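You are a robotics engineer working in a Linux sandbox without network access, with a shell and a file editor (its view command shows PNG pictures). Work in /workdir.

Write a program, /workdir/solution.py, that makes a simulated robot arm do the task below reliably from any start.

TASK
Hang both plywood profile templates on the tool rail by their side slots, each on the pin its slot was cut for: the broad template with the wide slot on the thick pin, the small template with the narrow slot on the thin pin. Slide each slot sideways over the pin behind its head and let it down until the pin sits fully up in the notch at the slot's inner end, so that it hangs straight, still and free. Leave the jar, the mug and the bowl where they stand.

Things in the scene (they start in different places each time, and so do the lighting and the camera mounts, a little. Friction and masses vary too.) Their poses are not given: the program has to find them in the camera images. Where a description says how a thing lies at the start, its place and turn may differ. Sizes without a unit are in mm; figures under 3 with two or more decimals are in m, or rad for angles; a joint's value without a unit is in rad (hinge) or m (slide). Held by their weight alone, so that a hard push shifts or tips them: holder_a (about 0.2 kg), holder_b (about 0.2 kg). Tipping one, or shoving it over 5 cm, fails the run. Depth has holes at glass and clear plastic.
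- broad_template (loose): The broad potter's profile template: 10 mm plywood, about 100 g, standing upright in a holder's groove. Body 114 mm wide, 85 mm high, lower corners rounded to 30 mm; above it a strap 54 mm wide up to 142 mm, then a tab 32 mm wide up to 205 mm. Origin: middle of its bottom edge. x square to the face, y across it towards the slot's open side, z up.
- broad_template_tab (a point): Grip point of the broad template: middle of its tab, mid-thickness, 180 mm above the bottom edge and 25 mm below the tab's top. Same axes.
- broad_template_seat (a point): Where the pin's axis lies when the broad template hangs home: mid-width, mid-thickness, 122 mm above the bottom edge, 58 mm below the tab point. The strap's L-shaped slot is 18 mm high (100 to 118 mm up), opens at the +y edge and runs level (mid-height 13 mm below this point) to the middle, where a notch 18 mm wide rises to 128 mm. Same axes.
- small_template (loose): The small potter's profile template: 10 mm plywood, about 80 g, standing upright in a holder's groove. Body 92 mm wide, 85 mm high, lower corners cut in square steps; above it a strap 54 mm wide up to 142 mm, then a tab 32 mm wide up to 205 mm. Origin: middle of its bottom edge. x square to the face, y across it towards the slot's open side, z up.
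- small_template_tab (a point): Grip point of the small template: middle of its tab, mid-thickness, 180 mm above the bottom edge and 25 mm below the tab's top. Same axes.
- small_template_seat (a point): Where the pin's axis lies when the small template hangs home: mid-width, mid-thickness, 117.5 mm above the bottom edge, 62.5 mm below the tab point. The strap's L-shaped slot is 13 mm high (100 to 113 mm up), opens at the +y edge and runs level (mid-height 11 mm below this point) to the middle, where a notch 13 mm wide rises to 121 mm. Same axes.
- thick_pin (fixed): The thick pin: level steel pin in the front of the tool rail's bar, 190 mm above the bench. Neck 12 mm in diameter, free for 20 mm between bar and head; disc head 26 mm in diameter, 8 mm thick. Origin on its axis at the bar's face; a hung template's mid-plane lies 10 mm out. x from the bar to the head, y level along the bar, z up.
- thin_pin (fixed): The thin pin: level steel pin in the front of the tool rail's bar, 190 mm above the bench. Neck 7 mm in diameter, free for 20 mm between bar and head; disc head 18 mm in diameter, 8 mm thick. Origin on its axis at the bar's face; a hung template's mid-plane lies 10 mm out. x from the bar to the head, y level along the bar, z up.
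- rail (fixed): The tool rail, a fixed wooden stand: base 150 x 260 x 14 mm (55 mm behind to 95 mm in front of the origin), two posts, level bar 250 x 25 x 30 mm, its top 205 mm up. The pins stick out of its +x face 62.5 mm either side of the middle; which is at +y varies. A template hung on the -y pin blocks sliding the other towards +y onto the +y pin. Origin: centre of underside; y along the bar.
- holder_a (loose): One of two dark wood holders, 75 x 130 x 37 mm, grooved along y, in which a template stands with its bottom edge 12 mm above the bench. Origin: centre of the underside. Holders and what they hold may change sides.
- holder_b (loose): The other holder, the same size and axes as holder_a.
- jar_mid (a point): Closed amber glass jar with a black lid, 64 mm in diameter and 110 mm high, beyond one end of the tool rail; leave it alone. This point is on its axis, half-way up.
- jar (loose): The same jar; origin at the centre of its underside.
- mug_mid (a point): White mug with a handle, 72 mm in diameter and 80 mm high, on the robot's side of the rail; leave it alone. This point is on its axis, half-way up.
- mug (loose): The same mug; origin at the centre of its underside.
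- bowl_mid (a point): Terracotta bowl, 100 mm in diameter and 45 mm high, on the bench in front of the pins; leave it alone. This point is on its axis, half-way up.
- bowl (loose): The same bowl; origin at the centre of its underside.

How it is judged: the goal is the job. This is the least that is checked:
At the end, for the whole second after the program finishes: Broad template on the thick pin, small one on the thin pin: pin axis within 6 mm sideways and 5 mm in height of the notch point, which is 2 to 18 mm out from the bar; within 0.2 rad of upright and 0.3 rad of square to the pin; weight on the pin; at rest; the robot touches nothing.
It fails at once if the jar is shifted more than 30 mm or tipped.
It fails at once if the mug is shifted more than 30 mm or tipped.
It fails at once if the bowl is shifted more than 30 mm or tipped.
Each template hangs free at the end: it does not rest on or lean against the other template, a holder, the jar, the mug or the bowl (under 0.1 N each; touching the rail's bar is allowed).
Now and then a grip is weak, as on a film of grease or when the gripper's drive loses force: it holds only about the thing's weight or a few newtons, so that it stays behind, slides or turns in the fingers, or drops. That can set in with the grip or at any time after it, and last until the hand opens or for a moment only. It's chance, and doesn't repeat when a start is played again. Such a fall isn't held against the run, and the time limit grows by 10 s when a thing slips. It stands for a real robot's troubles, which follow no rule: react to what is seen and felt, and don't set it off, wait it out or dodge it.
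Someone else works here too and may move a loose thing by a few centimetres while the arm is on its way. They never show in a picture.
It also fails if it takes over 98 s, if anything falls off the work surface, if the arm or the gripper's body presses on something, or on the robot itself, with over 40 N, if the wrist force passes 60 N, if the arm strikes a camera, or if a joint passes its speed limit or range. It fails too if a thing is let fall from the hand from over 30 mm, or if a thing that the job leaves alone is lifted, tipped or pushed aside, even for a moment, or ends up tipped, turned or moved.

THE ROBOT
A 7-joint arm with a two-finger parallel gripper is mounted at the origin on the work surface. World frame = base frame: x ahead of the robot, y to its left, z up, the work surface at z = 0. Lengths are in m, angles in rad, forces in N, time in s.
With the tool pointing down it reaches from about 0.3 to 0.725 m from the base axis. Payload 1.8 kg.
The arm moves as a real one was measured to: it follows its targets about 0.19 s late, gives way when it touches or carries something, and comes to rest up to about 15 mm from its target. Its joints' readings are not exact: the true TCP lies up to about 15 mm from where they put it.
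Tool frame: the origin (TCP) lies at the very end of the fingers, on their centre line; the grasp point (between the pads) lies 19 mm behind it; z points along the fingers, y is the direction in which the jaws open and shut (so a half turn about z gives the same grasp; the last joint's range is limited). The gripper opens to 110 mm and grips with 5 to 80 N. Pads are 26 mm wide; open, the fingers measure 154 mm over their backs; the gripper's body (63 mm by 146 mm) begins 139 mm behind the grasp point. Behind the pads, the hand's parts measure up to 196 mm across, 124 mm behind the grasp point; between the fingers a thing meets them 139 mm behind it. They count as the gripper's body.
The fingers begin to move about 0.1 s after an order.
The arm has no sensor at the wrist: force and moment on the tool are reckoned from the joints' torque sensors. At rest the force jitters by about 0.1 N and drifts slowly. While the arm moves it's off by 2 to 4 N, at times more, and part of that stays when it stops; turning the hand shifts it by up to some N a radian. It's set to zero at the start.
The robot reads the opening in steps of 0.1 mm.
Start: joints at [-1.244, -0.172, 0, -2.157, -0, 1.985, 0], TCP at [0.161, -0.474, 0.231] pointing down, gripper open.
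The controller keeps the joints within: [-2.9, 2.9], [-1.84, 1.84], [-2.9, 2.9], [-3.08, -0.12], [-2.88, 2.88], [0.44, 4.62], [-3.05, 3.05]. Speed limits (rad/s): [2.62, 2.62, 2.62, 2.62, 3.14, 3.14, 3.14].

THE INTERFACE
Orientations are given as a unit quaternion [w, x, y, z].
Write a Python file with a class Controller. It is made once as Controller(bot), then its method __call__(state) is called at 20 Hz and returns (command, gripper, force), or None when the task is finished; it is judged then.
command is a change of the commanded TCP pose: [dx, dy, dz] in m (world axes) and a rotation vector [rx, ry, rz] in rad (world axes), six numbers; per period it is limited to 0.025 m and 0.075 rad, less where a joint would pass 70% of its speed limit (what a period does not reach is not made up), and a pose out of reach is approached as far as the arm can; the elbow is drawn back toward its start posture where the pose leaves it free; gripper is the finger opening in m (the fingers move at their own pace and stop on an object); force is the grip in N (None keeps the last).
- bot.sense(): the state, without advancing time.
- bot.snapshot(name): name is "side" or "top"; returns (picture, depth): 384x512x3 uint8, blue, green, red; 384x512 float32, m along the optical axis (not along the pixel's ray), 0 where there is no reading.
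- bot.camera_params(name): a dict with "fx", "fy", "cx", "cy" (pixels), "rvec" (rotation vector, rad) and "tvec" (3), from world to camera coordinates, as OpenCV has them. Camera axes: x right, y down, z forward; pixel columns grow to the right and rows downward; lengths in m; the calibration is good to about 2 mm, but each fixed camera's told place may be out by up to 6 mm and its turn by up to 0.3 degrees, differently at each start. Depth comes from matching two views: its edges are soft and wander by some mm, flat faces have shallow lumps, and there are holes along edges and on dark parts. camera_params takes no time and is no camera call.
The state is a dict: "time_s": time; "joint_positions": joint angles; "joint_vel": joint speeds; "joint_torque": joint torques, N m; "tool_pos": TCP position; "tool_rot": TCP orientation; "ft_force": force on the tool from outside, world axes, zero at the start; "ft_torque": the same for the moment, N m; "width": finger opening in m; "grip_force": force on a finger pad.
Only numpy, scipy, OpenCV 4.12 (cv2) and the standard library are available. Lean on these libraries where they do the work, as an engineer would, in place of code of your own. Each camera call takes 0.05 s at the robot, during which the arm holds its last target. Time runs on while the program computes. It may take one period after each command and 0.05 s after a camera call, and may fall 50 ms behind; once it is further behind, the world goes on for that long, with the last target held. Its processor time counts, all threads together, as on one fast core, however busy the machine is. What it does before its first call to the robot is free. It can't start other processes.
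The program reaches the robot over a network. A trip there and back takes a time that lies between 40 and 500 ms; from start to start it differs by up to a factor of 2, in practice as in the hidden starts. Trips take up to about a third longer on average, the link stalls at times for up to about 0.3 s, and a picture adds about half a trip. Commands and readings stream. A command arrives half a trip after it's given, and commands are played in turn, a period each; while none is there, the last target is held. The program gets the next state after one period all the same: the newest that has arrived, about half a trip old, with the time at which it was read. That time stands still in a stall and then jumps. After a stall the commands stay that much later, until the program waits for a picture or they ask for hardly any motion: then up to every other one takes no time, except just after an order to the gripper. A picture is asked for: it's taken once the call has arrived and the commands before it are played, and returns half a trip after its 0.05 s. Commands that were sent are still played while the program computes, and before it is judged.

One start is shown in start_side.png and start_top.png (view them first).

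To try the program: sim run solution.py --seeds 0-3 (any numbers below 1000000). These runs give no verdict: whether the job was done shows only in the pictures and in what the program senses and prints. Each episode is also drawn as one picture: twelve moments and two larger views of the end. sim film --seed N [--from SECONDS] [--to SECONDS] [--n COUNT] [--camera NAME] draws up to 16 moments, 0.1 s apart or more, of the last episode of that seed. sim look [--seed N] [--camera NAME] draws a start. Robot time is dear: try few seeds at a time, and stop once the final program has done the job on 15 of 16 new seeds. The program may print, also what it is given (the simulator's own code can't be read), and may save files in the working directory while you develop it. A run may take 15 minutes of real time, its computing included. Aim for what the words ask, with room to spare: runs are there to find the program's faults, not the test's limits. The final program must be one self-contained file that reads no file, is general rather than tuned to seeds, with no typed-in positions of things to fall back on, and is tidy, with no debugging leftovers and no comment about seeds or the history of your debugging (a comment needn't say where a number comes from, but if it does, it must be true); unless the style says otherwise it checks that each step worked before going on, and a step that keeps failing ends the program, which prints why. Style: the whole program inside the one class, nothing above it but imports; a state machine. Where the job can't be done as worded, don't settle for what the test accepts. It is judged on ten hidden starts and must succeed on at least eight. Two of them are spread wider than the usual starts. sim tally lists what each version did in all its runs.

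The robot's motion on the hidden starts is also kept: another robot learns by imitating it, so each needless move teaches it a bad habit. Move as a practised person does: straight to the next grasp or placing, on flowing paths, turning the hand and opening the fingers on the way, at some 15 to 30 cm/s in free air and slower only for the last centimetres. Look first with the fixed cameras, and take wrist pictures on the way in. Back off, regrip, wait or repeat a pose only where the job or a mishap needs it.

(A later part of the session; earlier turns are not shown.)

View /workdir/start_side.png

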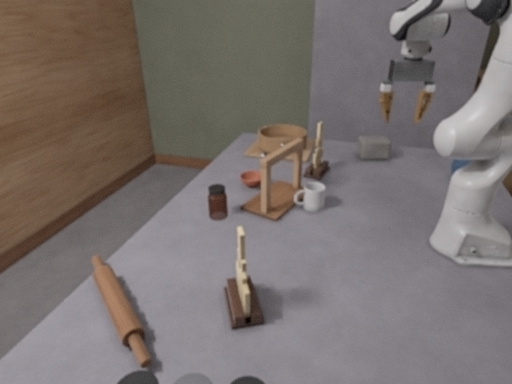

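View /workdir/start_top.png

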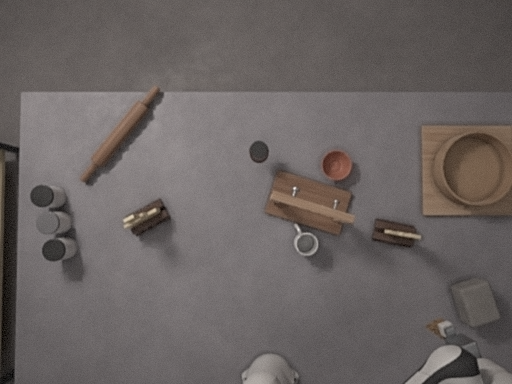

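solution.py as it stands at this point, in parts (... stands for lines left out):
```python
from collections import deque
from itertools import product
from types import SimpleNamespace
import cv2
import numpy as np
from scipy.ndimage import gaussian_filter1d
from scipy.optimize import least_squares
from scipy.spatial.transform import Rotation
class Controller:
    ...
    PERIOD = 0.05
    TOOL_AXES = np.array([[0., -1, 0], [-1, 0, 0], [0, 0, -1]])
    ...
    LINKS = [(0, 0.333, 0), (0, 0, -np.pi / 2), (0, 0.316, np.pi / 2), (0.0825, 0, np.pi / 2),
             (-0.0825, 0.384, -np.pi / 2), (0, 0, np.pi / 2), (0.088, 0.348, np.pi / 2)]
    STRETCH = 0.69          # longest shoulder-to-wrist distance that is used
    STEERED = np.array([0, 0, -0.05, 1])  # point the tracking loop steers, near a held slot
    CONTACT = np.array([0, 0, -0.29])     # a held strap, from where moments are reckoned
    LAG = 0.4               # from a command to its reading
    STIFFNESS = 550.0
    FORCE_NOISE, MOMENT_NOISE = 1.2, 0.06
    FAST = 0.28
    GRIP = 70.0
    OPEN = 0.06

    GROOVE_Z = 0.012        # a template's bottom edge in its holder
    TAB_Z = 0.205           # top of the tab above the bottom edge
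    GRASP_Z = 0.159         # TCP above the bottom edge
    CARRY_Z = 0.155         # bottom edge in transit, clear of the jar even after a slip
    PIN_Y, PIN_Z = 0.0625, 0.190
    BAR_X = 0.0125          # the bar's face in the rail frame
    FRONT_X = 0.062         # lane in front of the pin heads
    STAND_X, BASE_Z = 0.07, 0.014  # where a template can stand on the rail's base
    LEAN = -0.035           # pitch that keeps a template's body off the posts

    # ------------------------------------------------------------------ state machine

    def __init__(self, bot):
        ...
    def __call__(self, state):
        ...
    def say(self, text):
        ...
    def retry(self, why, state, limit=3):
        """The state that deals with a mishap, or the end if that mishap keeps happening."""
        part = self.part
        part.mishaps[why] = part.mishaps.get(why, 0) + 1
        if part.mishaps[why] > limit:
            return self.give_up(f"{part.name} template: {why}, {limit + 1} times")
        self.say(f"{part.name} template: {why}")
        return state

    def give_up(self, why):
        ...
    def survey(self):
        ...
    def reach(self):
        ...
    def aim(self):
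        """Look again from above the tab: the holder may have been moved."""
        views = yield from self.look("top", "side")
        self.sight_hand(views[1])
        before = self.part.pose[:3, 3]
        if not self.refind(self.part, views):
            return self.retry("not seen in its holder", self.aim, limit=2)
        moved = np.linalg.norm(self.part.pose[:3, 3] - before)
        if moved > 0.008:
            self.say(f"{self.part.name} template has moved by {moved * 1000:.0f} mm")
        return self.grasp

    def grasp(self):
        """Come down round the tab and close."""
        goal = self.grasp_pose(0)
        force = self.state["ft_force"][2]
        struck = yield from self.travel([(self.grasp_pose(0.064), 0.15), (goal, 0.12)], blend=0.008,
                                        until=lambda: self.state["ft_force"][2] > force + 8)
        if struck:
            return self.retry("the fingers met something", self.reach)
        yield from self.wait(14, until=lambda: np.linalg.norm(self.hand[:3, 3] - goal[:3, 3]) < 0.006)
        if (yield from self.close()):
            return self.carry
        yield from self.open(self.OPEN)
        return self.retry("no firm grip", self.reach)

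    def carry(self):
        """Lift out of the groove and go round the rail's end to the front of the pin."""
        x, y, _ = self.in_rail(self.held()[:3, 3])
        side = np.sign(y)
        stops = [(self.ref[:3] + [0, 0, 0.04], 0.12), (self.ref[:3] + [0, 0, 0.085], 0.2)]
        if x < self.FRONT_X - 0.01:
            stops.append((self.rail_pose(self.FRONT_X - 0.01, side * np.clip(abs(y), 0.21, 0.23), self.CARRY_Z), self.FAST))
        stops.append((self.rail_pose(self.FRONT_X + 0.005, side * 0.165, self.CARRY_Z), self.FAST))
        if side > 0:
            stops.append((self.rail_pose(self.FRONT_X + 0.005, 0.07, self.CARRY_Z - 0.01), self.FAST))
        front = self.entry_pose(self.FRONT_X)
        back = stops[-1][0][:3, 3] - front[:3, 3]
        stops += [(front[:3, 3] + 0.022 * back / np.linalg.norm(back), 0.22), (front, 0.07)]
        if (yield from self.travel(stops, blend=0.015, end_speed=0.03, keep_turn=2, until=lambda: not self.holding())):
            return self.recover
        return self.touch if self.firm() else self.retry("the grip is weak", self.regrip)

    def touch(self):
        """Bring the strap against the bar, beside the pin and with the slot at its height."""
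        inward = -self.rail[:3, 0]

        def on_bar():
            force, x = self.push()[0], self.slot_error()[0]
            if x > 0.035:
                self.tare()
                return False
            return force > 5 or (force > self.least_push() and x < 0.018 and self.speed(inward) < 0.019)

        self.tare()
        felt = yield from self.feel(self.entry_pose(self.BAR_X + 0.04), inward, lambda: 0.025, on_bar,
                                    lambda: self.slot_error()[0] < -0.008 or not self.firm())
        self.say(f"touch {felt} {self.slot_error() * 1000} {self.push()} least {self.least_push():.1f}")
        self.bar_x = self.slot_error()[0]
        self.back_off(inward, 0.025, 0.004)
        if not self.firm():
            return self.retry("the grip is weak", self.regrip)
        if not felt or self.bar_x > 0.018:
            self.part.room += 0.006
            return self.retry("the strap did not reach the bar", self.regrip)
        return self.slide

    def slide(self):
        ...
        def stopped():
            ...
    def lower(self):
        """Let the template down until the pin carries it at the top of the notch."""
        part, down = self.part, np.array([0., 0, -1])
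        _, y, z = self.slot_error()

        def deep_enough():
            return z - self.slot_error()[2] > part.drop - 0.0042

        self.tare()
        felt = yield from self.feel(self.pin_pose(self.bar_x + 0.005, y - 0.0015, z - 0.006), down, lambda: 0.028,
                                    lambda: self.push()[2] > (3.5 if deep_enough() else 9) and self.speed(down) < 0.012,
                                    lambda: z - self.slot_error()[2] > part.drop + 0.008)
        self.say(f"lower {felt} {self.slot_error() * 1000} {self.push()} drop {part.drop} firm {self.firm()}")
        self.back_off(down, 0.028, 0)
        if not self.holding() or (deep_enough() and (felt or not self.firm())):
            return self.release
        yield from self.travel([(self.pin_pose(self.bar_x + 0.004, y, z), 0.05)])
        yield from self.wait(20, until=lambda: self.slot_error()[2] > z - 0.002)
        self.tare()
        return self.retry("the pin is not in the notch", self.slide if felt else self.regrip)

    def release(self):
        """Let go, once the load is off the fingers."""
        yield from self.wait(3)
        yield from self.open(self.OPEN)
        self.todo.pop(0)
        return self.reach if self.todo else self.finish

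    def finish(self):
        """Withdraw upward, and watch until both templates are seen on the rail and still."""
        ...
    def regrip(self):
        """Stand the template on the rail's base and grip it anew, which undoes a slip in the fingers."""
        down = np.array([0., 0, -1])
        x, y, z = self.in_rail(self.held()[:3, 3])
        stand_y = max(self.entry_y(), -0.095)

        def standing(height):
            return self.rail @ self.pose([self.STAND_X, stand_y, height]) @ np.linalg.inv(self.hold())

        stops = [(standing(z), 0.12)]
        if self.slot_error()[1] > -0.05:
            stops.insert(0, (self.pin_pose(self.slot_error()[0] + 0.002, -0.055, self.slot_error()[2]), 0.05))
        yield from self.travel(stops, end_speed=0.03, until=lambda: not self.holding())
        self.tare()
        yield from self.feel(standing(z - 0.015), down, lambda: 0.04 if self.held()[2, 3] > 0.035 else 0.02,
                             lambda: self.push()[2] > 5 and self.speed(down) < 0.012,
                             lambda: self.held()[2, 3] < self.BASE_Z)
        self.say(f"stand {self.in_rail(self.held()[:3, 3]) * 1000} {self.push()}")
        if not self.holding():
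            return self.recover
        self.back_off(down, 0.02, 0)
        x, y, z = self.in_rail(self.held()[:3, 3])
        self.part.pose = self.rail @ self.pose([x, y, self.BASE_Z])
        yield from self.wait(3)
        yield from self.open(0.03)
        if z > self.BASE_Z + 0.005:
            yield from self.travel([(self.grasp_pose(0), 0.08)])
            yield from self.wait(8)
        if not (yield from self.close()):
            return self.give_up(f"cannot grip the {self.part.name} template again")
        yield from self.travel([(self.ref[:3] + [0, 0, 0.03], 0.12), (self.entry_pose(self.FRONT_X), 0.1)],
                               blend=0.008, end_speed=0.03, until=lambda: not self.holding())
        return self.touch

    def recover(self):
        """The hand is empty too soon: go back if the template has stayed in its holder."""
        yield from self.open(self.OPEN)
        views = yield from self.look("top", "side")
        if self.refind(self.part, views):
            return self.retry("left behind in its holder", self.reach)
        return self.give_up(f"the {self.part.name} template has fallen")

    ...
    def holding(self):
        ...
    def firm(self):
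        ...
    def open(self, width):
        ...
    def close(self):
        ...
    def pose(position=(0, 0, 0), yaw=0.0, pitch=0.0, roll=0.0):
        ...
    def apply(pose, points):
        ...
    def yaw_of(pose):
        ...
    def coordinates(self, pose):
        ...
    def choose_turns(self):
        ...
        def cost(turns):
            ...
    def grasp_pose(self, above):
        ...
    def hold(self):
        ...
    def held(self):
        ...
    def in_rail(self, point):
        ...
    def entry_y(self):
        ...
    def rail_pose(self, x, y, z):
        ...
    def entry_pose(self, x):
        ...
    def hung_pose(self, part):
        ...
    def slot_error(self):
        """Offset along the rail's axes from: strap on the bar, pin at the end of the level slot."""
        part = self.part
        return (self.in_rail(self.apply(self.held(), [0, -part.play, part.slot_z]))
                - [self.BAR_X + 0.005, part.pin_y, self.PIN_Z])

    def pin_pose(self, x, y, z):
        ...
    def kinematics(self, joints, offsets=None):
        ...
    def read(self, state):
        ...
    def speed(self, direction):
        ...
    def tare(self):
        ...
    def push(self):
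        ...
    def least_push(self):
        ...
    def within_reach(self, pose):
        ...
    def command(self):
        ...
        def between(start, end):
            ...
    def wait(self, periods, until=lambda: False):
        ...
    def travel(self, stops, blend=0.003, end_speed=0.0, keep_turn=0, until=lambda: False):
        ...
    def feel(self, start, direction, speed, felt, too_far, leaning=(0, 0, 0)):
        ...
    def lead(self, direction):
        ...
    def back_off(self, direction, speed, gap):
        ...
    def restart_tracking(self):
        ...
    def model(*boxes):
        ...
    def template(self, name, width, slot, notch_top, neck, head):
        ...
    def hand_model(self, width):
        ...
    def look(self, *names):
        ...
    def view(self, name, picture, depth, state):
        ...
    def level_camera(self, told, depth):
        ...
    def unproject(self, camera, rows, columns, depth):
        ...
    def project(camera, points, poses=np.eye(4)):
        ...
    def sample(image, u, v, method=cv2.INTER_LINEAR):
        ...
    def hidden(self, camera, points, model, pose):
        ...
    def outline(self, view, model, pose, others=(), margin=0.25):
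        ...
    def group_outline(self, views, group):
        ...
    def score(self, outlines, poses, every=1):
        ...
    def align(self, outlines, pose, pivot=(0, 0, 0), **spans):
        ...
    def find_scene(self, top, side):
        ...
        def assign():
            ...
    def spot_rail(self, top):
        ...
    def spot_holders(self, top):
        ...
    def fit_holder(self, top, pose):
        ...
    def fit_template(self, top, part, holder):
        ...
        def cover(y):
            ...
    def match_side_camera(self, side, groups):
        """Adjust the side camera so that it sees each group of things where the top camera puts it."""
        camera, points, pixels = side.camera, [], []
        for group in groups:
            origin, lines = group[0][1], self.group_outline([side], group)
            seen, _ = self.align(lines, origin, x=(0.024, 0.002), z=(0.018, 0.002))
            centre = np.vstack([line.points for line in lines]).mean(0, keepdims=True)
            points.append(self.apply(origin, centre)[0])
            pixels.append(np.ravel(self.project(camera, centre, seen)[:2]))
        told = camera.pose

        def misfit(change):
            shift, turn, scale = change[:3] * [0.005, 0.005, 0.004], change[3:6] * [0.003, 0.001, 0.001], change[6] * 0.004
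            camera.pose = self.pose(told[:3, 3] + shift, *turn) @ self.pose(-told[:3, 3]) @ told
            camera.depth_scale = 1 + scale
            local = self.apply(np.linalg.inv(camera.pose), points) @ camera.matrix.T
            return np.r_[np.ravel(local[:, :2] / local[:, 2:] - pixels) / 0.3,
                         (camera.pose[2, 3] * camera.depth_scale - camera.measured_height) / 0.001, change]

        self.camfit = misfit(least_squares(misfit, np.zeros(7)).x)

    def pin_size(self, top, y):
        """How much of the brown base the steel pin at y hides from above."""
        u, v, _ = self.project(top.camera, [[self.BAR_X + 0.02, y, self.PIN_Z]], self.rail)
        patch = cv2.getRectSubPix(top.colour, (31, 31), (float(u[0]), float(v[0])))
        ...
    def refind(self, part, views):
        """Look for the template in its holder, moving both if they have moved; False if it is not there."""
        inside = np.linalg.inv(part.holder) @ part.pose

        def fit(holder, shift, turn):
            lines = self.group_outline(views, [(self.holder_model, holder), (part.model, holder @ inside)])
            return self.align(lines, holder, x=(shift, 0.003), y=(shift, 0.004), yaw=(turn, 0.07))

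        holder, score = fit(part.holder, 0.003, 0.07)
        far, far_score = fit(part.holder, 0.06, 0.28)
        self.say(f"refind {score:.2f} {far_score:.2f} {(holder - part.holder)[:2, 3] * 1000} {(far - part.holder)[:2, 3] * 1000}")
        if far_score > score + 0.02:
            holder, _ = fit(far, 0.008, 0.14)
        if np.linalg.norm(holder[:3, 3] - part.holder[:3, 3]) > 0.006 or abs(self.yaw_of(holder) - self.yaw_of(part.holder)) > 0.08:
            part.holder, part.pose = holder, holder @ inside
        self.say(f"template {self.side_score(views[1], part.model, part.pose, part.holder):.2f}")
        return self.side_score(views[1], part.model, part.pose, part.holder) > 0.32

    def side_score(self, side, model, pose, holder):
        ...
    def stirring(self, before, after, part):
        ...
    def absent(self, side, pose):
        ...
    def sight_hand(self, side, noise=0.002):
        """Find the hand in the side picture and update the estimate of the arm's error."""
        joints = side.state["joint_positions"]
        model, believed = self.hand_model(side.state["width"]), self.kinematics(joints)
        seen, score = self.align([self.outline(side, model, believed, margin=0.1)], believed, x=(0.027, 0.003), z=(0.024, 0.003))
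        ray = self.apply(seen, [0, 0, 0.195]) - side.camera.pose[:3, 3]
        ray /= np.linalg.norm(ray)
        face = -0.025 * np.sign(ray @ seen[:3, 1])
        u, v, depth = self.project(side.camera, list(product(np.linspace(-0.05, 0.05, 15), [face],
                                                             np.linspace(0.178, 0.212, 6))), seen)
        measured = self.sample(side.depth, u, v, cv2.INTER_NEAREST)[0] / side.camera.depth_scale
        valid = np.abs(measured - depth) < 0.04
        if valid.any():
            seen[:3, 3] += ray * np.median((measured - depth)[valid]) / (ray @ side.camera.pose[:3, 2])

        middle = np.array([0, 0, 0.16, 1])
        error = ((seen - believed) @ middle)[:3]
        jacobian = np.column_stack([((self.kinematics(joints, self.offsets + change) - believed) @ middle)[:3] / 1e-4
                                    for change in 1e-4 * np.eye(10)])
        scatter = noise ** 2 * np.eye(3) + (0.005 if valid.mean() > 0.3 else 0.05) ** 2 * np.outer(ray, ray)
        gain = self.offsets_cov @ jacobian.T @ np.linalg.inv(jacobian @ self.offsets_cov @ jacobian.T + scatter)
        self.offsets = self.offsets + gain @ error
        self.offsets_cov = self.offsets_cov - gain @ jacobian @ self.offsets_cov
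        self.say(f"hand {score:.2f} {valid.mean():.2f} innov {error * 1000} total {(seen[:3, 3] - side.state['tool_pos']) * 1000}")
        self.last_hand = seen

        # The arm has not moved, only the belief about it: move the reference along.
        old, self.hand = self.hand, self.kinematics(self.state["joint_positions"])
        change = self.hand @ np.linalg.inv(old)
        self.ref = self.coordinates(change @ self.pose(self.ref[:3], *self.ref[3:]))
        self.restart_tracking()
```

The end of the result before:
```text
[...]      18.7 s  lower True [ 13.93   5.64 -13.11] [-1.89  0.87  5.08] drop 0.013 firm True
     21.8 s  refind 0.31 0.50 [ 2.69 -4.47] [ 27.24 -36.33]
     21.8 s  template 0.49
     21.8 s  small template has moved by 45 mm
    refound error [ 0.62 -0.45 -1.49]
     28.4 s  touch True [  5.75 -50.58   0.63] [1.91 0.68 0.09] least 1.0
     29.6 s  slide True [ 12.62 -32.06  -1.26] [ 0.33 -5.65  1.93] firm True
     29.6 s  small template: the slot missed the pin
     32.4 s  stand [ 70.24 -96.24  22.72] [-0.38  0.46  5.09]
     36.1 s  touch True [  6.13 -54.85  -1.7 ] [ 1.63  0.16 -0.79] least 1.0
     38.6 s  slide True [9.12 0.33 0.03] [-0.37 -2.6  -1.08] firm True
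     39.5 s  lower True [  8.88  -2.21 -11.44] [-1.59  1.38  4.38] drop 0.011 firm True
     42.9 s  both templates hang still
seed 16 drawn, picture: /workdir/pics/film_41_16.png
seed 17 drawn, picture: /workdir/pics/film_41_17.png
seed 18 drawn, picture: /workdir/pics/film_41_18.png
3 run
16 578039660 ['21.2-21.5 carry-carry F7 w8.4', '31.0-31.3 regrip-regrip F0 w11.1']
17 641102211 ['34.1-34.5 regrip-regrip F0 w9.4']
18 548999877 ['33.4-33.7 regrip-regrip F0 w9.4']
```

```bash
cd /workdir; python3 - <<'E'
import re
s=open('solution.py').read()
for k in('touch {','slide {','lower {','stand {','id margin','refind {','template {self.side','hand {score'):
    s=re.sub(r' *self\.say\(f"'+re.escape(k)+r'.*\n','',s)
s=s.replace("        self.last_hand = seen\n","").replace("self.camfit = misfit(","misfit(").replace("    TAB_Z = 0.205           # top of the tab above the bottom edge\n","")
s=s.replace("FRONT_X = 0.062 ","FRONT_X = 0.069 ").replace("self.FRONT_X - 0.01","self.FRONT_X - 0.016").replace("self.FRONT_X + 0.005","self.FRONT_X + 0.003")
s=s.replace("self.back_off(inward, 0.025, 0.004)","self.back_off(inward, 0.025, 0.003)").replace("far_score > score + 0.02","far_score > score + 0.04")
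s=s.replace('''        if not self.refind(self.part, views):
            return self.retry("not seen in its holder", self.aim, limit=2)
''','''        self.refind(self.part, views)
''').replace('''        if self.refind(self.part, views):
            return self.retry("left''','''        part = self.part
        self.refind(part, views)
        if self.side_score(views[1], part.model, part.pose, part.holder) > 0.32:
            return self.retry("left''').replace('f"the {self.part.name} template has fallen"','f"the {part.name} template has fallen"')
s=s.replace("        return self.side_score(views[1], part.model, part.pose, part.holder) > 0.32\n","").replace('"""Look for the template in its holder, moving both if they have moved; False if it is not there."""','"""Look for the holder and its template near where they were, and update both if they have moved."""')
s=s.replace('''        if self.slot_error()[1] > -0.05:
            stops.insert(0, (self.pin_pose(self.slot_error()[0] + 0.002, -0.055, self.slot_error()[2]), 0.05))
''','''        out, along, up = self.slot_error()
        if out < 0.025 and along > -0.055:  # Clear the pin's head first.
            stops.insert(0, (self.pin_pose(out + 0.001, min(along - 0.02, -0.06), up), 0.06))
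''')
s=s.replace('''        if not self.holding() or (deep_enough() and (felt or not self.firm())):
''','''        part.felt_home = felt and deep_enough() and self.firm()
        if part.felt_home or not self.holding() or (deep_enough() and not self.firm()):
''').replace('''        yield from self.open(self.OPEN)
        self.todo.pop(0)
''','''        yield from self.open(self.OPEN)
        if not self.part.felt_home:
            views = yield from self.look("side", "side", "side")
            if all(self.absent(side, self.hung_pose(self.part)) for side in views):
                return self.give_up(f"the {self.part.name} template has fallen")
        self.todo.pop(0)
''').replace('"""Let go, once the load is off the fingers."""','"""Let go once the load is off the fingers, and look if a weak grip made touch unsure."""')
open('solution.py','w').write(s)
E
cat solution.py; awk 'length>120{print FILENAME": "FNR}' solution.py
```

```text
from collections import deque
from itertools import product
from types import SimpleNamespace

import cv2
import numpy as np
from scipy.ndimage import gaussian_filter1d
from scipy.optimize import least_squares
from scipy.spatial.transform import Rotation


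class Controller:
    """Hangs the two profile templates on their pins.

    A state machine: each state is a generator that yields once per control period and
    returns the next state. Things are found by laying the edges of box models over the
    pictures; the last millimetres at the pin are found by touch.

    Poses are 4x4 matrices. The hand frame lies at the TCP with x along the jaws' travel and
    z back along the fingers, so it is level when the tool points down.
    """

    PERIOD = 0.05
    TOOL_AXES = np.array([[0., -1, 0], [-1, 0, 0], [0, 0, -1]])
    # Modified Denavit-Hartenberg rows (a, d, alpha); the last d reaches the TCP.
    LINKS = [(0, 0.333, 0), (0, 0, -np.pi / 2), (0, 0.316, np.pi / 2), (0.0825, 0, np.pi / 2),
             (-0.0825, 0.384, -np.pi / 2), (0, 0, np.pi / 2), (0.088, 0.348, np.pi / 2)]
    STRETCH = 0.69          # longest shoulder-to-wrist distance that is used
    STEERED = np.array([0, 0, -0.05, 1])  # point the tracking loop steers, near a held slot
    CONTACT = np.array([0, 0, -0.29])     # a held strap, from where moments are reckoned
    LAG = 0.4               # from a command to its reading
    STIFFNESS = 550.0
    FORCE_NOISE, MOMENT_NOISE = 1.2, 0.06
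    FAST = 0.28
    GRIP = 70.0
    OPEN = 0.06

    GROOVE_Z = 0.012        # a template's bottom edge in its holder
    GRASP_Z = 0.159         # TCP above the bottom edge
    CARRY_Z = 0.155         # bottom edge in transit, clear of the jar even after a slip
    PIN_Y, PIN_Z = 0.0625, 0.190
    BAR_X = 0.0125          # the bar's face in the rail frame
    FRONT_X = 0.069         # lane in front of the pin heads
    STAND_X, BASE_Z = 0.07, 0.014  # where a template can stand on the rail's base
    LEAN = -0.035           # pitch that keeps a template's body off the posts

    # ------------------------------------------------------------------ state machine

    def __init__(self, bot):
        self.bot = bot
        self.rail_model = self.model([-55, 95, -130, 130, 0, 14], [-12.5, 12.5, -125, 125, 175, 205],
                                     [-12.5, 12.5, -125, -98, 14, 175], [-12.5, 12.5, 98, 125, 14, 175])
        self.holder_model = self.model([-37.5, 37.5, -65, 65, 0, 12], [-28.5, -6.5, -65, 65, 12, 37],
                                       [6.5, 28.5, -65, 65, 12, 37])
        self.broad = self.template("broad", width=114, slot=18, notch_top=128, neck=12, head=26)
        self.small = self.template("small", width=92, slot=13, notch_top=121, neck=7, head=18)
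        self.cameras = {}
        # Kalman estimate of the arm's error: seven joint offsets and a shift of the base.
        self.offsets = np.zeros(10)
        self.offsets_cov = np.diag([0.006 ** 2] * 7 + [0.004 ** 2] * 3)
        self.wrenches = deque(maxlen=5)
        self.noise_fit = [np.eye(3) * 0.01, np.zeros(3)]  # normal equations, see push()
        self.trail = deque(maxlen=5)
        self.state = self.ref = self.part = None
        self.pressing = np.zeros((1, 3))
        self.unloading = np.zeros(3)
        self.opening = 0.11
        self.steps = self.survey()

    def __call__(self, state):
        self.read(state)
        if self.ref is None:
            self.ref = self.coordinates(self.hand)
            self.restart_tracking()
        while self.steps is not None:
            try:
                next(self.steps)
                return self.command(), self.opening, self.GRIP
            except StopIteration as done:
                self.steps = done.value() if done.value else None
        return None

    def say(self, text):
        print(f"{self.state['time_s']:5.1f} s  {text}")

    def retry(self, why, state, limit=3):
        """The state that deals with a mishap, or the end if that mishap keeps happening."""
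        part = self.part
        part.mishaps[why] = part.mishaps.get(why, 0) + 1
        if part.mishaps[why] > limit:
            return self.give_up(f"{part.name} template: {why}, {limit + 1} times")
        self.say(f"{part.name} template: {why}")
        return state

    def give_up(self, why):
        self.say(f"giving up: {why}")

    # ------------------------------------------------------------------ states

    def survey(self):
        """Find the rail and the templates, and plan the order and the hand's turns."""
        for _ in range(3):
            views = yield from self.look("top", "side")
            if self.find_scene(*views):
                break
        else:
            return self.give_up("cannot find the rail and both templates")
        self.sight_hand(views[1], noise=0.005)
        self.todo = sorted([self.broad, self.small], key=lambda part: -part.pin_y)
        self.choose_turns()
        self.opening = self.OPEN
        return self.reach

    def reach(self):
        """Move to just above the next template's tab."""
        self.part = self.todo[0]
        here, goal = self.ref[:3], self.grasp_pose(0.078)
        stops = []
        if np.linalg.norm(goal[:2, 3] - here[:2]) > 0.1:
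            near_rail = np.linalg.norm(here[:2] - self.rail[:2, 3]) < 0.2
            if near_rail:
                stops.append((np.r_[here[:2], 0.325], 0.2))
            middle = np.r_[(here[:2] + goal[:2, 3]) / 2, 0.32 if near_rail else 0.28]
            middle[:2] *= max(1, 0.39 / np.linalg.norm(middle[:2]))
            stops.append((middle, self.FAST))
        yield from self.travel(stops + [(goal, self.FAST)], blend=0.025)
        return self.aim

    def aim(self):
        """Look again from above the tab: the holder may have been moved."""
        views = yield from self.look("top", "side")
        self.sight_hand(views[1])
        before = self.part.pose[:3, 3]
        self.refind(self.part, views)
        moved = np.linalg.norm(self.part.pose[:3, 3] - before)
        if moved > 0.008:
            self.say(f"{self.part.name} template has moved by {moved * 1000:.0f} mm")
        return self.grasp

    def grasp(self):
        """Come down round the tab and close."""
        goal = self.grasp_pose(0)
        force = self.state["ft_force"][2]
        struck = yield from self.travel([(self.grasp_pose(0.064), 0.15), (goal, 0.12)], blend=0.008,
                                        until=lambda: self.state["ft_force"][2] > force + 8)
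        if struck:
            return self.retry("the fingers met something", self.reach)
        yield from self.wait(14, until=lambda: np.linalg.norm(self.hand[:3, 3] - goal[:3, 3]) < 0.006)
        if (yield from self.close()):
            return self.carry
        yield from self.open(self.OPEN)
        return self.retry("no firm grip", self.reach)

    def carry(self):
        """Lift out of the groove and go round the rail's end to the front of the pin."""
        x, y, _ = self.in_rail(self.held()[:3, 3])
        side = np.sign(y)
        stops = [(self.ref[:3] + [0, 0, 0.04], 0.12), (self.ref[:3] + [0, 0, 0.085], 0.2)]
        if x < self.FRONT_X - 0.016:
            stops.append((self.rail_pose(self.FRONT_X - 0.016, side * np.clip(abs(y), 0.21, 0.23), self.CARRY_Z), self.FAST))
        stops.append((self.rail_pose(self.FRONT_X + 0.003, side * 0.165, self.CARRY_Z), self.FAST))
        if side > 0:
            stops.append((self.rail_pose(self.FRONT_X + 0.003, 0.07, self.CARRY_Z - 0.01), self.FAST))
        front = self.entry_pose(self.FRONT_X)
        back = stops[-1][0][:3, 3] - front[:3, 3]
        stops += [(front[:3, 3] + 0.022 * back / np.linalg.norm(back), 0.22), (front, 0.07)]
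        if (yield from self.travel(stops, blend=0.015, end_speed=0.03, keep_turn=2, until=lambda: not self.holding())):
            return self.recover
        return self.touch if self.firm() else self.retry("the grip is weak", self.regrip)

    def touch(self):
        """Bring the strap against the bar, beside the pin and with the slot at its height."""
        inward = -self.rail[:3, 0]

        def on_bar():
            force, x = self.push()[0], self.slot_error()[0]
            if x > 0.035:
                self.tare()
                return False
            return force > 5 or (force > self.least_push() and x < 0.018 and self.speed(inward) < 0.019)

        self.tare()
        felt = yield from self.feel(self.entry_pose(self.BAR_X + 0.04), inward, lambda: 0.025, on_bar,
                                    lambda: self.slot_error()[0] < -0.008 or not self.firm())
        self.bar_x = self.slot_error()[0]
        self.back_off(inward, 0.025, 0.003)
        if not self.firm():
            return self.retry("the grip is weak", self.regrip)
        if not felt or self.bar_x > 0.018:
            self.part.room += 0.006
            return self.retry("the strap did not reach the bar", self.regrip)
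        return self.slide

    def slide(self):
        """Slide the slot over the neck until the pin meets the slot's inner end."""
        along = self.rail[:3, 1]

        def stopped():
            force, y = -self.push()[1], self.slot_error()[1]
            if not self.firm():  # The template would turn in the fingers instead of stopping the arm.
                return y < -0.026 or (y > 0 and force > self.least_push())
            return force > 5 or (force > 2 and y > -0.015 and self.speed(along) < 0.008)

        felt = yield from self.feel(self.pin_pose(self.bar_x + 0.004, self.slot_error()[1], 0), along,
                                    lambda: 0.032 if self.slot_error()[1] < -0.02 else 0.02, stopped,
                                    lambda: self.slot_error()[1] > (0.025 if self.firm() else 0.012))
        self.back_off(along, 0.017, 0)
        if self.slot_error()[1] < -0.02 or (self.firm() and not felt):
            return self.retry("the slot missed the pin" if self.firm() else "the grip is weak", self.regrip)
        return self.lower

    def lower(self):
        """Let the template down until the pin carries it at the top of the notch."""
        part, down = self.part, np.array([0., 0, -1])
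        _, y, z = self.slot_error()

        def deep_enough():
            return z - self.slot_error()[2] > part.drop - 0.0042

        self.tare()
        felt = yield from self.feel(self.pin_pose(self.bar_x + 0.005, y - 0.0015, z - 0.006), down, lambda: 0.028,
                                    lambda: self.push()[2] > (3.5 if deep_enough() else 9) and self.speed(down) < 0.012,
                                    lambda: z - self.slot_error()[2] > part.drop + 0.008)
        self.back_off(down, 0.028, 0)
        part.felt_home = felt and deep_enough() and self.firm()
        if part.felt_home or not self.holding() or (deep_enough() and not self.firm()):
            return self.release
        yield from self.travel([(self.pin_pose(self.bar_x + 0.004, y, z), 0.05)])
        yield from self.wait(20, until=lambda: self.slot_error()[2] > z - 0.002)
        self.tare()
        return self.retry("the pin is not in the notch", self.slide if felt else self.regrip)

    def release(self):
        """Let go once the load is off the fingers, and look if a weak grip made touch unsure."""
        yield from self.wait(3)
        yield from self.open(self.OPEN)
        if not self.part.felt_home:
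            views = yield from self.look("side", "side", "side")
            if all(self.absent(side, self.hung_pose(self.part)) for side in views):
                return self.give_up(f"the {self.part.name} template has fallen")
        self.todo.pop(0)
        return self.reach if self.todo else self.finish

    def finish(self):
        """Withdraw upward, and watch until both templates are seen on the rail and still."""
        yield from self.travel([(self.ref[:3] + [0, 0, 0.09], 0.2)])
        parts = unseen = (self.broad, self.small)
        before, quiet = None, 0
        for _ in range(20):
            side, = yield from self.look("side")
            unseen = [part for part in unseen if self.absent(side, self.hung_pose(part))]
            still = before is not None and all(self.stirring(before, side, part) < 0.014 for part in parts)
            before, quiet = side, quiet + 1 if still else 0
            if quiet >= 3:
                break
        if unseen:
            return self.give_up(f"the {unseen[0].name} template is not on its pin")
        return self.say("both templates hang" + (" still" if quiet >= 3 else ", but were not seen to come to rest"))

    def regrip(self):
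        """Stand the template on the rail's base and grip it anew, which undoes a slip in the fingers."""
        down = np.array([0., 0, -1])
        x, y, z = self.in_rail(self.held()[:3, 3])
        stand_y = max(self.entry_y(), -0.095)

        def standing(height):
            return self.rail @ self.pose([self.STAND_X, stand_y, height]) @ np.linalg.inv(self.hold())

        stops = [(standing(z), 0.12)]
        out, along, up = self.slot_error()
        if out < 0.025 and along > -0.055:  # Clear the pin's head first.
            stops.insert(0, (self.pin_pose(out + 0.001, min(along - 0.02, -0.06), up), 0.06))
        yield from self.travel(stops, end_speed=0.03, until=lambda: not self.holding())
        self.tare()
        yield from self.feel(standing(z - 0.015), down, lambda: 0.04 if self.held()[2, 3] > 0.035 else 0.02,
                             lambda: self.push()[2] > 5 and self.speed(down) < 0.012,
                             lambda: self.held()[2, 3] < self.BASE_Z)
        if not self.holding():
            return self.recover
        self.back_off(down, 0.02, 0)
        x, y, z = self.in_rail(self.held()[:3, 3])
        self.part.pose = self.rail @ self.pose([x, y, self.BASE_Z])
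        yield from self.wait(3)
        yield from self.open(0.03)
        if z > self.BASE_Z + 0.005:
            yield from self.travel([(self.grasp_pose(0), 0.08)])
            yield from self.wait(8)
        if not (yield from self.close()):
            return self.give_up(f"cannot grip the {self.part.name} template again")
        yield from self.travel([(self.ref[:3] + [0, 0, 0.03], 0.12), (self.entry_pose(self.FRONT_X), 0.1)],
                               blend=0.008, end_speed=0.03, until=lambda: not self.holding())
        return self.touch

    def recover(self):
        """The hand is empty too soon: go back if the template has stayed in its holder."""
        yield from self.open(self.OPEN)
        views = yield from self.look("top", "side")
        part = self.part
        self.refind(part, views)
        if self.side_score(views[1], part.model, part.pose, part.holder) > 0.32:
            return self.retry("left behind in its holder", self.reach)
        return self.give_up(f"the {part.name} template has fallen")

    # ------------------------------------------------------------------ gripper

    def holding(self):
        return 0.003 < self.state["width"] < 0.016
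< truncated lines 308-668 >
...e model hides from the camera."""
        inverse = np.linalg.inv(pose)
        points = self.apply(inverse, points)[:, None, :, None]
        rays = self.apply(inverse, camera.pose[:3, 3])[:, None] - points
        cuts = (model.boxes + [2e-4, -2e-4] - points) / (rays + 1e-12)
        enter, leave = cuts.min(3).max(2), cuts.max(3).min(2)
        return (leave > np.maximum(enter, 0)).any(1)

    def outline(self, view, model, pose, others=(), margin=0.25):
        """The model's edge points in sight, their directions in the picture, and their lengths in pixels."""
        u, v, depth = self.project(view.camera, model.points, pose)
        seen = self.sample(view.nearest, u, v, cv2.INTER_NEAREST)[0] > depth - margin
        for other in [(model, pose), *others]:
            seen[seen] = ~self.hidden(view.camera, self.apply(pose, model.points[seen]), *other)
        ahead = self.project(view.camera, model.points + 0.005 * model.directions, pose)
        du, dv = (ahead[0] - u)[seen], (ahead[1] - v)[seen]
        length = np.hypot(du, dv) + 1e-6
        across = np.array([dv * dv, -2 * du * dv, du * du]) / length ** 2
        return SimpleNamespace(view=view, points=model.points[seen], across=across, length=length)

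    def group_outline(self, views, group):
        """Outlines of (model, pose) pairs that move as one, in the frame of the first."""
        lines = []
        for view, (model, pose) in product(views, group):
            lines.append(self.outline(view, model, pose, [thing for thing in group if thing[0] is not model]))
            lines[-1].points = self.apply(np.linalg.inv(group[0][1]) @ pose, lines[-1].points)
        return lines

    def score(self, outlines, poses, every=1):
        """How strongly the pictures show the outlines at each pose, from 0 to 1."""
        total, length = np.zeros(len(poses)), 1e-6
        for line in outlines:
            if len(line.points):
                u, v, _ = self.project(line.view.camera, line.points[::every], poses)
                tensor = self.sample(line.view.tensor, u, v, cv2.INTER_CUBIC if every == 1 else cv2.INTER_LINEAR)
                gradient = np.sqrt(np.maximum(sum(tensor[..., i] * line.across[i, ::every] for i in range(3)), 0))
                total += (gradient / (gradient + 0.1)) @ line.length[::every]
                length += line.length[::every].sum()
        return total / length

    def align(self, outlines, pose, pivot=(0, 0, 0), **spans):
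        """The best pose and its score: a grid search, then ever finer grids round the best.

        Each span is (half range, first step) of x, y, z, roll, pitch or yaw in the model's frame.
        """
        columns = [("x", "y", "z", "roll", "pitch", "yaw").index(name) for name in spans]
        step = np.array([step for _, step in spans.values()])
        grid = np.stack(np.meshgrid(*[np.arange(-round(span / step), round(span / step) + 1) * step
                                      for span, step in spans.values()]), -1).reshape(-1, len(spans))
        around = np.array(list(product((-1, 0, 1), repeat=len(spans))))
        for level in range(6):
            twists = np.zeros((len(grid), 6))
            twists[:, columns] = grid
            moves = np.tile(np.eye(4), (len(grid), 1, 1))
            moves[:, :3, :3] = Rotation.from_rotvec(twists[:, 3:]).as_matrix()
            moves[:, :3, 3] = twists[:, :3] + pivot - moves[:, :3, :3] @ pivot
            scores = self.score(outlines, pose @ moves, 1 if level else 3)
            best = scores.argmax()
            grid = grid[best] + around * step * 0.6 ** (level + 1)
        return pose @ moves[best], scores[best]

    def find_scene(self, top, side):
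        """Locate the rail, the holders and the templates, and tell which goes where."""
        rail, holders = self.spot_rail(top), self.spot_holders(top)
        if rail is None or len(holders) < 2:
            return False
        self.rail, _ = self.align([self.outline(top, self.rail_model, rail)], rail,
                                  x=(0.009, 0.003), y=(0.015, 0.003), yaw=(0.05, 0.025))
        holders = [self.fit_holder(top, holder) for holder in holders]
        parts = (self.broad, self.small)
        fits = [[self.fit_template(top, part, holder) for holder in holders] for part in parts]
        match = np.array([[quality for _, quality in row] for row in fits])

        def assign():
            for part, row, i in zip(parts, fits, (0, 1) if np.trace(match) > np.trace(match[::-1]) else (1, 0)):
                part.holder, part.pose = holders[i], row[i][0]

        assign()
        self.match_side_camera(side, [[(self.rail_model, self.rail)]] + [
            [(self.holder_model, part.holder), (part.model, part.pose)] for part in parts])
        match += [[300 * self.side_score(side, part.model, pose, holder) for (pose, _), holder in zip(row, holders)]
                  for part, row in zip(parts, fits)]
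        assign()
        self.broad.pin_y = max((self.PIN_Y, -self.PIN_Y), key=lambda y: self.pin_size(top, y))
        self.small.pin_y = -self.broad.pin_y
        return True

    def spot_rail(self, top):
        """Rough rail pose, from the long narrow patch at the height of its bar."""
        rows, columns = np.nonzero(top.depth)
        points = self.unproject(top.camera, rows, columns, top.depth[rows, columns])
        mask = np.zeros(top.depth.shape, np.uint8)
        mask[rows, columns] = np.abs(points[:, 2] - 0.2) < 0.03
        _, labels, stats, _ = cv2.connectedComponentsWithStats(mask)
        for label in 1 + np.flatnonzero(stats[1:, cv2.CC_STAT_AREA] > 200):
            patch = points[labels[rows, columns] == label, :2]
            spread, axes = np.linalg.eigh(np.cov(patch.T))
            width, length = np.sqrt(12 * spread)
            if width < 0.05 and abs(length - 0.25) < 0.05:
                return self.pose([*patch.mean(0), 0], np.arctan(axes[1, 0] / axes[0, 0]))
        return None

    def spot_holders(self, top):
        """Rough poses of the two dark brown patches most like a holder in size."""
        blue, green, red = cv2.split(cv2.GaussianBlur(top.colour, (0, 0), 1))
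        rows, columns = np.nonzero((red - blue > 0.04) & (green < 0.72))
        height = self.unproject(top.camera, rows, columns, top.depth[rows, columns])[:, 2]
        mask = np.zeros(top.depth.shape, np.uint8)
        mask[rows, columns] = (top.depth[rows, columns] == 0) | ((height > 0.012) & (height < 0.22))
        mask = cv2.morphologyEx(mask, cv2.MORPH_OPEN, np.ones((2, 2)))
        mask = cv2.morphologyEx(mask, cv2.MORPH_CLOSE, cv2.getStructuringElement(cv2.MORPH_ELLIPSE, (11, 11)))
        _, labels, stats, _ = cv2.connectedComponentsWithStats(mask)
        eye, found = top.camera.pose[:3, 3], []
        for label in 1 + np.flatnonzero(stats[1:, cv2.CC_STAT_AREA] > 300):
            rays = self.unproject(top.camera, *np.nonzero(labels == label), 1) - eye
            patch = eye + rays * (0.025 - eye[2]) / rays[:, 2:]
            centre, sides, angle = cv2.minAreaRect(patch[:, :2].astype(np.float32))
            yaw = np.arctan(np.tan(np.radians(angle + 90 * (sides[0] > sides[1]))))
            found.append((abs(min(sides) - 0.075) + abs(max(sides) - 0.135), self.pose([*centre, 0], yaw)))
        return [pose for misfit, pose in sorted(found, key=lambda item: item[0])[:2] if misfit < 0.05]

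    def fit_holder(self, top, pose):
        upright = (self.small.model, pose @ self.pose([0, 0, self.GROOVE_Z]))
        lines = [self.outline(top, self.holder_model, pose, [upright])]
        return self.align(lines, pose, x=(0.009, 0.003), y=(0.009, 0.003), yaw=(0.12, 0.06))[0]

    def fit_template(self, top, part, holder):
        """The template's pose in this holder and how well it fits.

        Its place along the groove is where its silhouette best covers the plywood pixels;
        its slight lean comes from the edges.
        """
        centre = np.ravel(self.project(top.camera, [[0, 0, 0.1]], holder)[:2]).round()
        patch = cv2.resize(cv2.getRectSubPix(top.colour, (65, 65), centre.tolist()), None, fx=4, fy=4)
        blue, green, red = cv2.split(patch)
        plywood = np.clip(np.minimum((green - 0.7) / 0.15, (red - blue - 0.13) / 0.06), -1, 1)
        corners = np.vstack([list(product(*box)) for box in part.model.boxes[1:]])

        def cover(y):
            pixels = np.column_stack(self.project(top.camera, corners + [0, y, self.GROOVE_Z], holder)[:2])
            silhouette = np.zeros(plywood.shape, np.uint8)
            for box in ((pixels - centre + 32.5) * 4).astype(np.int32).reshape(-1, 8, 2):
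                cv2.fillConvexPoly(silhouette, cv2.convexHull(box), 1)
            return plywood[silhouette > 0].sum() / 16

        y = max(np.arange(-0.021, 0.022, 0.0015), key=cover)
        pose = holder @ self.pose([0, y, self.GROOVE_Z])
        pose, score = self.align([self.outline(top, part.model, pose, [(self.holder_model, holder)])], pose,
                                 pitch=(0.025, 0.0125))
        return pose, cover(y) + 300 * score

    def match_side_camera(self, side, groups):
        """Adjust the side camera so that it sees each group of things where the top camera puts it."""
        camera, points, pixels = side.camera, [], []
        for group in groups:
            origin, lines = group[0][1], self.group_outline([side], group)
            seen, _ = self.align(lines, origin, x=(0.024, 0.002), z=(0.018, 0.002))
            centre = np.vstack([line.points for line in lines]).mean(0, keepdims=True)
            points.append(self.apply(origin, centre)[0])
            pixels.append(np.ravel(self.project(camera, centre, seen)[:2]))
        told = camera.pose

        def misfit(change):
            shift, turn, scale = change[:3] * [0.005, 0.005, 0.004], change[3:6] * [0.003, 0.001, 0.001], change[6] * 0.004
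            camera.pose = self.pose(told[:3, 3] + shift, *turn) @ self.pose(-told[:3, 3]) @ told
            camera.depth_scale = 1 + scale
            local = self.apply(np.linalg.inv(camera.pose), points) @ camera.matrix.T
            return np.r_[np.ravel(local[:, :2] / local[:, 2:] - pixels) / 0.3,
                         (camera.pose[2, 3] * camera.depth_scale - camera.measured_height) / 0.001, change]

        misfit(least_squares(misfit, np.zeros(7)).x)

    def pin_size(self, top, y):
        """How much of the brown base the steel pin at y hides from above."""
        u, v, _ = self.project(top.camera, [[self.BAR_X + 0.02, y, self.PIN_Z]], self.rail)
        patch = cv2.getRectSubPix(top.colour, (31, 31), (float(u[0]), float(v[0])))
        brown = cv2.GaussianBlur(patch[..., 2] - patch[..., 0], (0, 0), 0.7)
        base = cv2.morphologyEx(brown, cv2.MORPH_CLOSE, np.ones((3, 13)))
        return (1 - brown / np.maximum(base, 0.05))[10:19, 9:22].sum()

    def refind(self, part, views):
        """Look for the holder and its template near where they were, and update both if they have moved."""
        inside = np.linalg.inv(part.holder) @ part.pose

        def fit(holder, shift, turn):
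            lines = self.group_outline(views, [(self.holder_model, holder), (part.model, holder @ inside)])
            return self.align(lines, holder, x=(shift, 0.003), y=(shift, 0.004), yaw=(turn, 0.07))

        holder, score = fit(part.holder, 0.003, 0.07)
        far, far_score = fit(part.holder, 0.06, 0.28)
        if far_score > score + 0.04:
            holder, _ = fit(far, 0.008, 0.14)
        if np.linalg.norm(holder[:3, 3] - part.holder[:3, 3]) > 0.006 or abs(self.yaw_of(holder) - self.yaw_of(part.holder)) > 0.08:
            part.holder, part.pose = holder, holder @ inside

    def side_score(self, side, model, pose, holder):
        """How well the side picture shows a template at about this pose in its holder."""
        line = self.outline(side, model, pose, [(self.holder_model, holder)])
        return self.align([line], pose, x=(0.001, 0.001), y=(0.002, 0.002), pitch=(0.02, 0.01))[1]

    def stirring(self, before, after, part):
        """How much two side pictures differ along the edges of a hung template."""
        pose = self.hung_pose(part)
        line = self.outline(after, part.model, pose, [(self.rail_model, self.rail)])
        u, v, _ = self.project(after.camera, line.points, pose)
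        change = cv2.GaussianBlur((after.colour - before.colour).mean(2), (0, 0), 1.2)
        change = self.sample(change, u, v)
        return np.percentile(np.abs(change - np.median(change)), 90)

    def absent(self, side, pose):
        """Whether the side camera sees far past where the tab of a template at this pose would be."""
        u, v, depth = self.project(side.camera, [[0, 0, z] for z in np.linspace(0.15, 0.2, 11)], pose)
        beyond = self.sample(side.nearest, u, v, cv2.INTER_NEAREST)[0] > depth + 0.1
        return np.mean(beyond & (self.sample(side.depth, u, v, cv2.INTER_NEAREST)[0] > 0)) > 0.5

    def sight_hand(self, side, noise=0.002):
        """Find the hand in the side picture and update the estimate of the arm's error."""
        joints = side.state["joint_positions"]
        model, believed = self.hand_model(side.state["width"]), self.kinematics(joints)
        seen, score = self.align([self.outline(side, model, believed, margin=0.1)], believed, x=(0.027, 0.003), z=(0.024, 0.003))
        ray = self.apply(seen, [0, 0, 0.195]) - side.camera.pose[:3, 3]
        ray /= np.linalg.norm(ray)
        face = -0.025 * np.sign(ray @ seen[:3, 1])
        u, v, depth = self.project(side.camera, list(product(np.linspace(-0.05, 0.05, 15), [face],
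                                                             np.linspace(0.178, 0.212, 6))), seen)
        measured = self.sample(side.depth, u, v, cv2.INTER_NEAREST)[0] / side.camera.depth_scale
        valid = np.abs(measured - depth) < 0.04
        if valid.any():
            seen[:3, 3] += ray * np.median((measured - depth)[valid]) / (ray @ side.camera.pose[:3, 2])

        middle = np.array([0, 0, 0.16, 1])
        error = ((seen - believed) @ middle)[:3]
        jacobian = np.column_stack([((self.kinematics(joints, self.offsets + change) - believed) @ middle)[:3] / 1e-4
                                    for change in 1e-4 * np.eye(10)])
        scatter = noise ** 2 * np.eye(3) + (0.005 if valid.mean() > 0.3 else 0.05) ** 2 * np.outer(ray, ray)
        gain = self.offsets_cov @ jacobian.T @ np.linalg.inv(jacobian @ self.offsets_cov @ jacobian.T + scatter)
        self.offsets = self.offsets + gain @ error
        self.offsets_cov = self.offsets_cov - gain @ jacobian @ self.offsets_cov

        # The arm has not moved, only the belief about it: move the reference along.
        old, self.hand = self.hand, self.kinematics(self.state["joint_positions"])
        change = self.hand @ np.linalg.inv(old)
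        self.ref = self.coordinates(change @ self.pose(self.ref[:3], *self.ref[3:]))
        self.restart_tracking()
solution.py: 160
solution.py: 366
solution.py: 831
solution.py: 860
solution.py: 887
```

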